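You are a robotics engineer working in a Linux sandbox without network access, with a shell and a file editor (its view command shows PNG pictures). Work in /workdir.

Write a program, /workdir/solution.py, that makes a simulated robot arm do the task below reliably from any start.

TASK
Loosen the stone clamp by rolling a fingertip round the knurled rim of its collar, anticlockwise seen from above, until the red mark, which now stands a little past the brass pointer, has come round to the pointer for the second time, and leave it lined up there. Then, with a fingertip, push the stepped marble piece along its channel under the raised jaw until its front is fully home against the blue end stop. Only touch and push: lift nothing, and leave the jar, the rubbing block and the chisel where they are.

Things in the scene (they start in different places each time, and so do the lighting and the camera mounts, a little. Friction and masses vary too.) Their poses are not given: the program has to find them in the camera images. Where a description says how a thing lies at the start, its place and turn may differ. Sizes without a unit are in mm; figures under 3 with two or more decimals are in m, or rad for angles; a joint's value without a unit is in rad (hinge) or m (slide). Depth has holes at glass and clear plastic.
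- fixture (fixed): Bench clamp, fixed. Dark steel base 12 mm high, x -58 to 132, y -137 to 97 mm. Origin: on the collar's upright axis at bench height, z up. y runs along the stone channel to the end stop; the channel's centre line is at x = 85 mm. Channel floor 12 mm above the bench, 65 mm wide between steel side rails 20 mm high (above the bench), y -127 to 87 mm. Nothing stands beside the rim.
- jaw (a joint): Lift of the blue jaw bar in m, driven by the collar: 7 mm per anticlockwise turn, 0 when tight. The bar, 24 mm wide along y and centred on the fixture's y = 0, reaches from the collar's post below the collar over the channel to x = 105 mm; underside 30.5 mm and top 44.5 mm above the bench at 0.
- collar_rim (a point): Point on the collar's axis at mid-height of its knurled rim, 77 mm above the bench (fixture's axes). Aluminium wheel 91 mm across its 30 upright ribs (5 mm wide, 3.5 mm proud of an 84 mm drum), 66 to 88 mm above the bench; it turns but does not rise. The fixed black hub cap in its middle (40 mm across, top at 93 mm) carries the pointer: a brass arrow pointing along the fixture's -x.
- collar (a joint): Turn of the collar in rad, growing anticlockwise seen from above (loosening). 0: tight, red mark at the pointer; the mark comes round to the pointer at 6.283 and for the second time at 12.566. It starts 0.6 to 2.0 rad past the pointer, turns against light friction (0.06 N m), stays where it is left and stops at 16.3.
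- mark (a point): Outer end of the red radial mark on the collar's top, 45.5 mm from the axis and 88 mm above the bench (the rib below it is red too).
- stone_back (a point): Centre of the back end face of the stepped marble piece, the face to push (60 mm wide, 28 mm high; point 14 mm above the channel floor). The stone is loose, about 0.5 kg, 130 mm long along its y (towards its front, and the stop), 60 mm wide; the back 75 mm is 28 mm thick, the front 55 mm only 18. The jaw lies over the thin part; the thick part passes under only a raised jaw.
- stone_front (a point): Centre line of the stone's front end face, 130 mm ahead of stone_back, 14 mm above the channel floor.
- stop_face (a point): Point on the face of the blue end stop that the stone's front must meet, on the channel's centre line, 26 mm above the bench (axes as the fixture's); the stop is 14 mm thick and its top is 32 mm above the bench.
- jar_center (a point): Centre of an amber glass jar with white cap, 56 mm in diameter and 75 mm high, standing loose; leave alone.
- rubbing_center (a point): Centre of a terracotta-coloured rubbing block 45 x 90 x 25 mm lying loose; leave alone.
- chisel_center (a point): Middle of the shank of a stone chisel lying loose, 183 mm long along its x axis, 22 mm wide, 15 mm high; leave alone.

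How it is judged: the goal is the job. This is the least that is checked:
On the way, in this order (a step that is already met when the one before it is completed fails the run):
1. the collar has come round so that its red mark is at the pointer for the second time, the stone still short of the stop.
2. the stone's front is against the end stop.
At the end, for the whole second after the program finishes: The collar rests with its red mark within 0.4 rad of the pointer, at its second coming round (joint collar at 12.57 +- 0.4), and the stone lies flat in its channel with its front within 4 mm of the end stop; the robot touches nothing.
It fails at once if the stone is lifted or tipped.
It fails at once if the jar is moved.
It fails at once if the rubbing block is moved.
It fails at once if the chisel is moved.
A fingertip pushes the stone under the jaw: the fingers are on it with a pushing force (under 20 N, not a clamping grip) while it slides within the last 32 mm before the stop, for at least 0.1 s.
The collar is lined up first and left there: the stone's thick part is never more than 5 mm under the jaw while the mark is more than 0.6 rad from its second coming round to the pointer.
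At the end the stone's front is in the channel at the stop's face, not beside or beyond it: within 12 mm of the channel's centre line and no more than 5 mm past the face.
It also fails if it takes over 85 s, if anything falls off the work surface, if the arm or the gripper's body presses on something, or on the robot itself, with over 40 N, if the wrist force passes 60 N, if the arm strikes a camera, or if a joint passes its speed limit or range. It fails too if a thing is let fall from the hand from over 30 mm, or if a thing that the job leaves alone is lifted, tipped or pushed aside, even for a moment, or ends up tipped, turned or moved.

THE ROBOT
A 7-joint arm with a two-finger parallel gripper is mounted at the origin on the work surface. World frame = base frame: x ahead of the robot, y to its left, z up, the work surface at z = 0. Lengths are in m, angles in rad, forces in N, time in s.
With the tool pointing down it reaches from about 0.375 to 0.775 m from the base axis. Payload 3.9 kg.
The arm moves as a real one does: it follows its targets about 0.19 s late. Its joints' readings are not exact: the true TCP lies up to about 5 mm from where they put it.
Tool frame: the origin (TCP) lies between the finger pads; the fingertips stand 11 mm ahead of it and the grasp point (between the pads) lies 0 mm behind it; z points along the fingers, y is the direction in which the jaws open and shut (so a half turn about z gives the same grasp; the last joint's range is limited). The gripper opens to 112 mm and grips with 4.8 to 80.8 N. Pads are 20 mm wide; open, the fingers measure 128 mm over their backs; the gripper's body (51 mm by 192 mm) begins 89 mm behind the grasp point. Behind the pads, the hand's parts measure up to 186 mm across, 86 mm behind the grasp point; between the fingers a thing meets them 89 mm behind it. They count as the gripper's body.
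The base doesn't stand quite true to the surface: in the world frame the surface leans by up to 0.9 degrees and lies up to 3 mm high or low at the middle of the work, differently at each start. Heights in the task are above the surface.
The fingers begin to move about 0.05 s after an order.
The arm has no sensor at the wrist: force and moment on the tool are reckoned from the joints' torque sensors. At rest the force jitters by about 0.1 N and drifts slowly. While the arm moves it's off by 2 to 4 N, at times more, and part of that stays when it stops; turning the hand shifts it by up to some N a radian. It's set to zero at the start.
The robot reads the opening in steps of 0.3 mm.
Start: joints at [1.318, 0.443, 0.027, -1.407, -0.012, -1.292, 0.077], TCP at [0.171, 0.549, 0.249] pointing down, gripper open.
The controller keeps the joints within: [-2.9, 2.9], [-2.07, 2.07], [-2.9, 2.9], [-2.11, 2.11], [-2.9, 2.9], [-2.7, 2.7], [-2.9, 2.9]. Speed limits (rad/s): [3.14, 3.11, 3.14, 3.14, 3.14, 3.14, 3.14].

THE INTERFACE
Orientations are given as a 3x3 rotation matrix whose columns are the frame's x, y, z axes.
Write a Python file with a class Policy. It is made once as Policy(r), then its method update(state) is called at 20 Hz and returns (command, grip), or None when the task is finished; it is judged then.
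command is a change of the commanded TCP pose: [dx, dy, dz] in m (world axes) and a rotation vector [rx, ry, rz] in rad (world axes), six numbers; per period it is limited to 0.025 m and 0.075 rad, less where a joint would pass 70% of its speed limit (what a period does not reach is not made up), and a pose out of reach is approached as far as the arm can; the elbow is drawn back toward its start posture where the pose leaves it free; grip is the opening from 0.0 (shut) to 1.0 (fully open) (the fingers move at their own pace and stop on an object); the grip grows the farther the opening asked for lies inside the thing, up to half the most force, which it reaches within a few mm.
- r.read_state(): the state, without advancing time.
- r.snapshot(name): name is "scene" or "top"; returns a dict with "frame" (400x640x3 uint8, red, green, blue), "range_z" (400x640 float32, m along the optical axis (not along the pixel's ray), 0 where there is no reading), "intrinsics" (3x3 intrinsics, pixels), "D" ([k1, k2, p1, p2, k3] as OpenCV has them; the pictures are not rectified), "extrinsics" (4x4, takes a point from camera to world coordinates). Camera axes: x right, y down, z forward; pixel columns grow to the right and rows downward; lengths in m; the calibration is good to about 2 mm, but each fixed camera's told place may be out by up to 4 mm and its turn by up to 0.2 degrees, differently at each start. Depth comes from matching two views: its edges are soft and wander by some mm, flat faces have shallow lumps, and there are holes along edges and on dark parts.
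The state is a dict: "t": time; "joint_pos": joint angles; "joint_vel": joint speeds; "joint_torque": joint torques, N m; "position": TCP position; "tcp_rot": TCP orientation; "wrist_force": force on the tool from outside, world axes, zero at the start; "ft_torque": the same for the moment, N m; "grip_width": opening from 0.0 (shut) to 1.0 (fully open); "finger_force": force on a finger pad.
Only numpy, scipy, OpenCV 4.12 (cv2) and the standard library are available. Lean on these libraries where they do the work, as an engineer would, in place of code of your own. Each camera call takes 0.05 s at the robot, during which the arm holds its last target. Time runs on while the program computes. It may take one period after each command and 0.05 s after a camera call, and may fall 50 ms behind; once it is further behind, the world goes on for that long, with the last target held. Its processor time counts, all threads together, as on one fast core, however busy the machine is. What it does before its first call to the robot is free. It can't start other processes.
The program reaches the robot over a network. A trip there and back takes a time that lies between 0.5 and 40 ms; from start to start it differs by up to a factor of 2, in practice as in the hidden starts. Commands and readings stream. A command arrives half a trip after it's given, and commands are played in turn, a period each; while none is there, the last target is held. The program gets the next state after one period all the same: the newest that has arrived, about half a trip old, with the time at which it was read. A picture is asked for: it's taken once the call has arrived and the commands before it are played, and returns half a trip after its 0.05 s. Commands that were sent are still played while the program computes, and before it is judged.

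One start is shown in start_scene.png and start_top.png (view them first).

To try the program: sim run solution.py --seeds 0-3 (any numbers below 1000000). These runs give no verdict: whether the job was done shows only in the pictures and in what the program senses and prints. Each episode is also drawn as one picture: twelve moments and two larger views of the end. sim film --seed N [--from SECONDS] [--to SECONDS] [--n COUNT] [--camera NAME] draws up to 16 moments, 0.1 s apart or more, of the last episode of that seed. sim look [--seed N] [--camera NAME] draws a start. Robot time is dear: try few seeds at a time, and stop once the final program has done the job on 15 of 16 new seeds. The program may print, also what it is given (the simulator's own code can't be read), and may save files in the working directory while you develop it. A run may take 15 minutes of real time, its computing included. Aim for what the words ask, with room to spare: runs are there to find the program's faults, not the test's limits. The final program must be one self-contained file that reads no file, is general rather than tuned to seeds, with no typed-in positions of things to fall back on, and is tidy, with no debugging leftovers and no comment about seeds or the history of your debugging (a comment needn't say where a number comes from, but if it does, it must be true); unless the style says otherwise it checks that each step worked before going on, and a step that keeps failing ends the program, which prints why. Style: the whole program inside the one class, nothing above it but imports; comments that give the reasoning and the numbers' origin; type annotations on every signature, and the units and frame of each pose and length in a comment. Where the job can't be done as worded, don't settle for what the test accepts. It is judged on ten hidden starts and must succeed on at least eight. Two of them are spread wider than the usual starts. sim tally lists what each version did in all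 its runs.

View /workdir/start_scene.png

View /workdir/start_top.png

```bash
cd /workdir; ls -la; sim --help; sim run --help; sim look --help; sim film --help; python3 -c "import numpy, scipy, cv2, sys; print(sys.version, numpy.__version__, scipy.__version__)"; nproc; pip list 2>/dev/null
```

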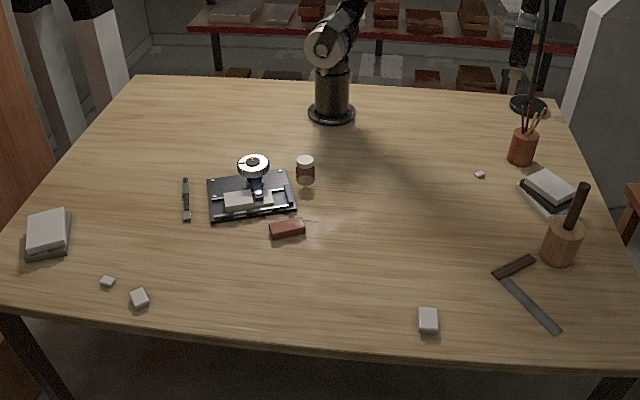

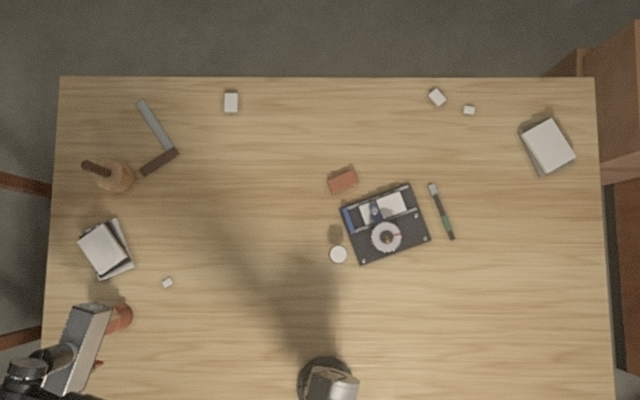

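```text
total 704
drwxr-xr-x  3 agent agent   4096 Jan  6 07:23 .
drwxr-xr-x 23 root  root    4096 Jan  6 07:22 ..
drwxr-xr-x  2 agent agent   4096 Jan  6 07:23 pics
-rw-r--r--  1 agent agent 364343 Jan  1  1970 start_scene.png
-rw-r--r--  1 agent agent 340804 Jan  1  1970 start_top.png
usage: sim [-h] {run,look,film,tally} ...

positional arguments:
  {run,look,film,tally}

options:
  -h, --help            show this help message and exit
usage: sim run [-h] [--seeds SEEDS] [--film] program

positional arguments:
  program

options:
  -h, --help     show this help message and exit
  --seeds SEEDS
  --film
usage: sim look [-h] [--seed SEED] [--camera CAMERA]

options:
  -h, --help       show this help message and exit
  --seed SEED
  --camera CAMERA
usage: sim film [-h] [--seed SEED] [--from START] [--to STOP] [--n N]
                [--camera CAMERA]

options:
  -h, --help       show this help message and exit
  --seed SEED
  --from START
  --to STOP
  --n N
  --camera CAMERA
3.13.15 (main, Aug  5 2026, 12:25:43) [GCC 15.3.0] 2.3.5 1.16.1
4
```

```bash
cd /workdir; mkdir -p data; cat > probe.py <<'E'
import numpy as np, time, os, pickle
class Policy:
    def __init__(s, r):
        s.r=r
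        st=r.read_state()
        d={'state':st,'top':[r.snapshot('top') for _ in range(4)],'scene':[r.snapshot('scene') for _ in range(4)]}
        n=len([f for f in os.listdir('/workdir/data') if f.startswith('p')])
        pickle.dump(d,open('/workdir/data/p%d.pkl'%n,'wb'))
        print(n,st)
        for c in ('top','scene'):
            for k in ('intrinsics','D','extrinsics'): print(c,k,np.round(d[c][0][k],4))
    def update(s,st): return None
E
sim run probe.py --seeds 0; ls data pics; sim tally
```

```text
seed 0: ran (1.78 s)
  peaks (forces smoothed over 0.04 s; joint_speed as a share of its limit): {'wrist_N': 0.15, 'joint_speed': 0.0}
  printed:
    0 {'t': 0.0, 'joint_pos': array([ 1.31789975,  0.44352555,  0.02748914, -1.4080196 , -0.01209995,
           -1.29160141,  0.07700316]), 'joint_vel': array([-6.35347908e-04, -1.75106199e-04, -6.31139091e-04,  1.75071184e-04,
            5.05166979e-04,  1.98040878e-03,  6.21109276e-05]), 'joint_torque': array([-4.84869029e-02, -4.11638349e+01, -1.53073572e+00,  1.77981347e+01,
           -7.23620058e-01, -1.21103484e-02,  7.87710943e-03]), 'position': array([0.17074886, 0.5486987 , 0.24883225]), 'tcp_rot': array([[ 2.97160932e-01,  9.54827292e-01, -4.73283543e-04],
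           [ 9.54826388e-01, -2.97161302e-01, -1.31501324e-03],
           [-1.39625209e-03, -6.11330562e-05, -9.99999023e-01]]), 'wrist_force': array([0., 0., 0.]), 'ft_torque': array([-0.00172107, -0.00111325, -0.00258876]), 'finger_force': 0.0, 'grip_width': 0.9989830508474576}
    top intrinsics [[502.1778   0.     319.7417]
     [  0.     502.1778 192.9696]
     [  0.       0.       1.    ]]
    top D [0.0298 0.     0.     0.     0.    ]
    top extrinsics [[-0.0059 -0.9902  0.1395  0.3693]
     [-1.      0.0068  0.0063 -0.0039]
     [-0.0071 -0.1395 -0.9902  1.5449]
     [ 0.      0.      0.      1.    ]]
    scene intrinsics [[504.0925   0.     321.1048]
     [  0.     504.0925 195.3801]
     [  0.       0.       1.    ]]
    scene D [-0.1536  0.      0.      0.      0.    ]
    scene extrinsics [[-0.1315  0.654  -0.745   1.5347]
     [ 0.9912  0.0972 -0.0897  0.1385]
     [ 0.0138 -0.7502 -0.661   0.9376]
     [ 0.      0.      0.      1.    ]]
1 run
data:
p0.pkl

pics:
version 1, probe.py: 1 runs, on seeds 0; peak wrist force 0 N, highest fall 0 mm, largest shift of a thing to be left alone 0 mm
The program as it stands hasn't run.
```

```bash
cd /workdir; sim run probe.py --seeds 1-7 | grep -E "^seed"; cat > v.py <<'E'
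import pickle,numpy as np,cv2,sys,glob
rows=[]
N=len(glob.glob('data/p*.pkl'))
T=[];S=[]
for i in range(N):
    d=pickle.load(open(f'data/p{i}.pkl','rb'))
    T.append(d['top'][0]['frame'][100:350,170:500,::-1]);S.append(d['scene'][0]['frame'][80:330,130:460,::-1])
cv2.imwrite('a.png',np.vstack([np.hstack(T[:4]),np.hstack(T[4:8]),np.hstack(S[:4]),np.hstack(S[4:8])]))
d=pickle.load(open(f'data/p0.pkl','rb'))
o=[]
for c,(x,y) in (('top',(320,160)),('scene',(180,125))):
    f=np.mean([s['frame'] for s in d[c]],0).astype(np.uint8)
    s=d[c][0];z=s['range_z'];K=s['intrinsics'];E=s['extrinsics']
    u,v=np.meshgrid(np.arange(640),np.arange(400))
    n=cv2.undistortPoints(np.stack([u,v],-1).reshape(-1,1,2).astype(np.float32),K,np.array(s['D'])).reshape(400,640,2)
    P=np.dstack([n*z[...,None],z])@E[:3,:3].T+E[:3,3]
    h=cv2.applyColorMap(np.clip((P[...,2]+.01)/.11*255,0,255).astype(np.uint8),cv2.COLORMAP_TURBO);h[z==0]=0
    o.append(np.hstack([cv2.resize(a[y:y+120,x:x+140],None,fx=5,fy=5,interpolation=cv2.INTER_NEAREST) for a in (f[...,::-1],h)]))
cv2.imwrite('b.png',np.vstack(o))
E
python3 v.py
```

View /workdir/a.png

View /workdir/b.png

```text
seed 1: ran (1.78 s)
seed 2: ran (1.77 s)
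seed 3: ran (1.76 s)
seed 4: ran (1.77 s)
seed 5: ran (1.79 s)
seed 6: ran (1.77 s)
seed 7: ran (1.78 s)
```

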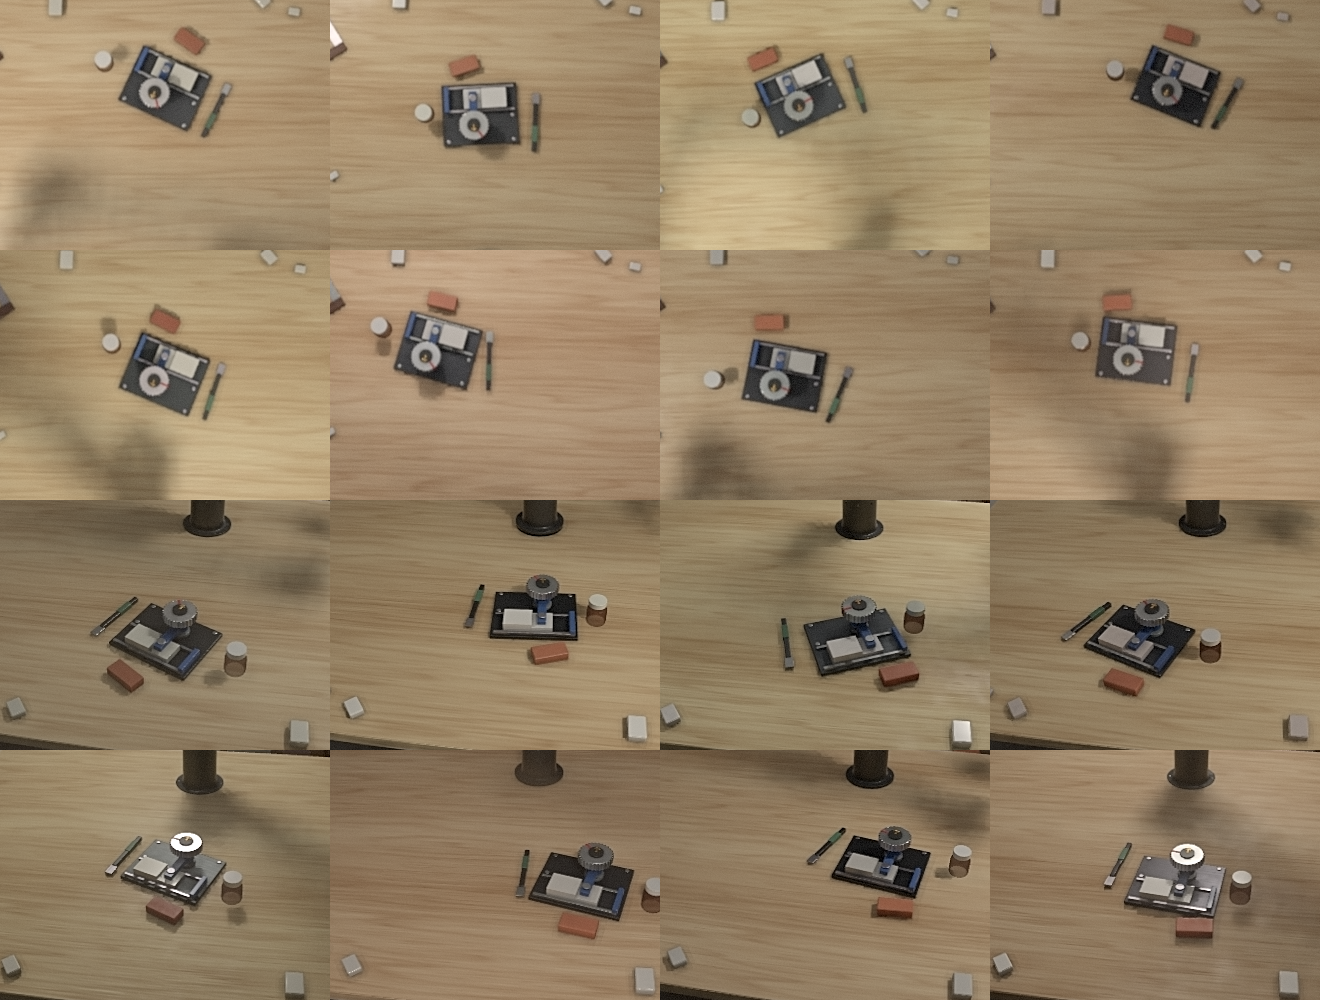

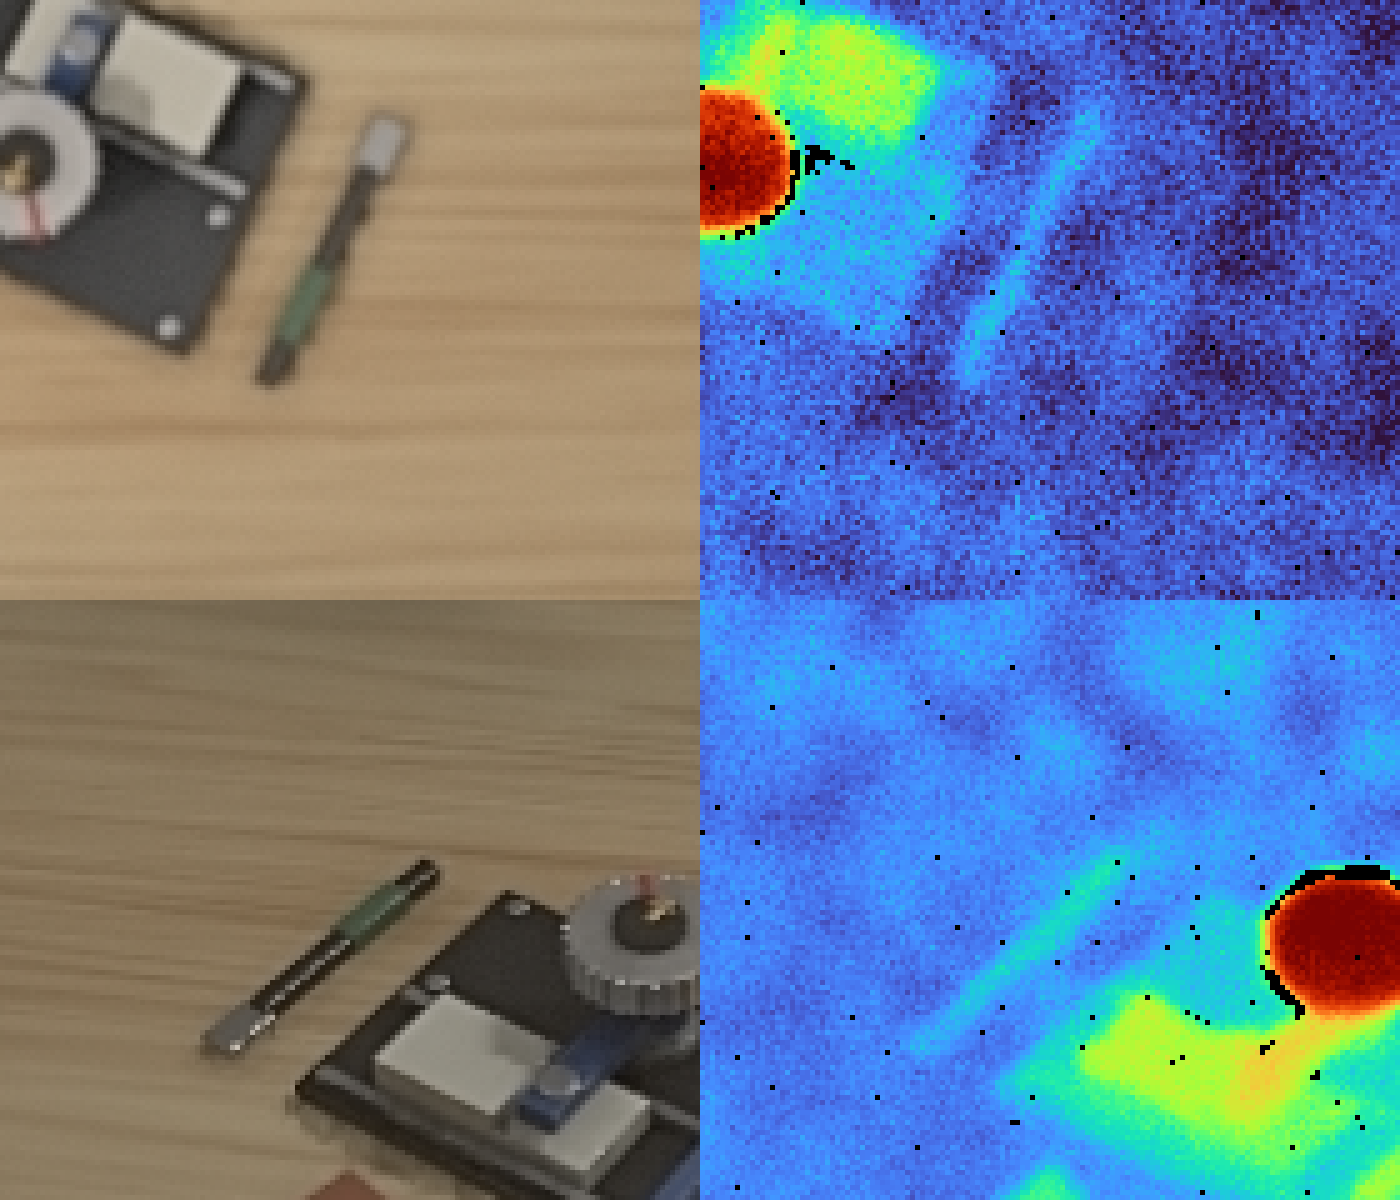

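```bash
cd /workdir; cat > v2.py <<'E'
import pickle,numpy as np,cv2,sys,glob,time
from scipy import optimize, ndimage
def cloud(ss):
    s=ss[0];Z=np.array([a['range_z'] for a in ss]);n_=(Z>0).sum(0);z=Z.sum(0)/np.maximum(n_,1)
    K=s['intrinsics'];E=s['extrinsics']
    u,v=np.meshgrid(np.arange(640),np.arange(400))
    n=cv2.undistortPoints(np.stack([u,v],-1).reshape(-1,1,2).astype(np.float32),K,np.array(s['D'])).reshape(400,640,2)
    P=np.dstack([n*z[...,None],z])@E[:3,:3].T+E[:3,3]
    return P[n_>0]
def samp(s,f,P):
    E=s['extrinsics'];c=(P-E[:3,3])@E[:3,:3];n=c[...,:2]/c[...,2:];n=n*(1+s['D'][0]*(n**2).sum(-1,keepdims=True))
    K=s['intrinsics'];uv=(n*[K[0,0],K[1,1]]+K[:2,2]).astype(np.float32)
    return cv2.remap(f,uv[...,0],uv[...,1],cv2.INTER_CUBIC)
out=[];o2=[]
for i in range(8):
    d=pickle.load(open(f'data/p{i}.pkl','rb'))
    res={}
    for cam in('top','scene'):
        P=cloud(d[cam]);r=np.hypot(P[:,0],P[:,1]);P=P[(r>.25)&(r<.9)&(P[:,0]>.1)&(abs(P[:,1])<.6)]
        Q=P[abs(P[:,2])<.025]
        for t in(.01,.006,.006):
            pl=np.linalg.lstsq(np.c_[Q[:,:2],np.ones(len(Q))],Q[:,2])[0];Q=P[abs(P[:,2]-P[:,:2]@pl[:2]-pl[2])<t]
        h=P[:,2]-P[:,:2]@pl[:2]-pl[2]
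        H=P[(h>.08)&(h<.1)]
        from scipy.spatial import cKDTree
        n=cKDTree(H[:,:2]).query_ball_point(H[:,:2],.045,return_length=True);c=H[n.argmax(),:2]
        for _ in range(4): m=np.linalg.norm(H[:,:2]-c,axis=1)<.06;c=H[m,:2].mean(0)
        rr=np.linalg.norm(P[:,:2]-c,axis=1)
        print(i,cam,pl.round(4),c.round(4),(c@pl[:2]+pl[2]).round(4),n.max(),np.median(h[(rr>.024)&(rr<.036)&(h>.07)]).round(4))
        res[cam]=(c,pl)
        f=np.mean([s['frame'] for s in d[cam]],0).astype(np.uint8)
        g=np.arange(-60,60,.75)/1e3;X,Y=np.meshgrid(-g,-g,indexing='ij')
        o2.append(samp(d[cam][0],f,np.dstack([X+c[0],Y+c[1],X*0+c@pl[:2]+pl[2]+.088])))
    c,pl=res['top'];f=np.mean([s['frame'] for s in d['top']],0).astype(np.uint8)
    g=np.arange(-200,200,1)/1e3;X,Y=np.meshgrid(-g,-g,indexing='ij')
    out.append(samp(d['top'][0],f,np.dstack([X+c[0],Y+c[1],X*0+c@pl[:2]+pl[2]+.025])))
cv2.imwrite('a.png',np.vstack([np.hstack(out[:4]),np.hstack(out[4:]),np.pad(np.vstack([np.hstack(o2[::2]),np.hstack(o2[1::2])]),((0,0),(0,320),(0,0)))])[...,::-1])
E
python3 v2.py
```

View /workdir/a.png

```text
0 top [0.0008 0.0101 0.0027] [ 0.5759 -0.0046] 0.0031 474 0.0862
0 scene [-0.0031  0.0116  0.0127] [ 0.5817 -0.0049] 0.0108 552 0.0859
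1 top [ 0.0149  0.0022 -0.0019] [0.4616 0.0447] 0.005 473 0.0863
1 scene [ 0.0158  0.0032 -0.0105] [0.4729 0.0507] -0.0029 407 0.0867
2 top [-0.0125  0.0033  0.0053] [0.5393 0.0567] -0.0012 492 0.0873
2 scene [-0.0107  0.0015  0.0072] [0.5585 0.0492] 0.0013 498 0.0864
3 top [ 0.0047  0.011  -0.0056] [ 0.5847 -0.073 ] -0.0036 517 0.0875
3 scene [ 0.0023  0.0148 -0.0067] [ 0.5898 -0.0685] -0.0064 535 0.0888
4 top [-0.0105 -0.0026  0.0104] [0.4686 0.0107] 0.0054 523 0.0894
4 scene [-0.0109 -0.0014  0.01  ] [0.4771 0.013 ] 0.0048 418 0.0859
5 top [ 0.0087  0.0113 -0.0096] [0.527  0.1877] -0.003 545 0.0888
5 scene [0.0045 0.0133 0.0001] [0.5365 0.189 ] 0.005 545 0.088
6 top [-0.0007  0.0143 -0.0006] [0.4417 0.1155] 0.0007 512 0.0872
6 scene [-0.0028  0.0128  0.0002] [0.4545 0.1127] 0.0004 461 0.0883
7 top [-0.01   -0.0001  0.0056] [0.5324 0.0398] 0.0003 528 0.0872
7 scene [-0.0102  0.0022  0.0064] [0.5445 0.0437] 0.0009 501 0.0865
```

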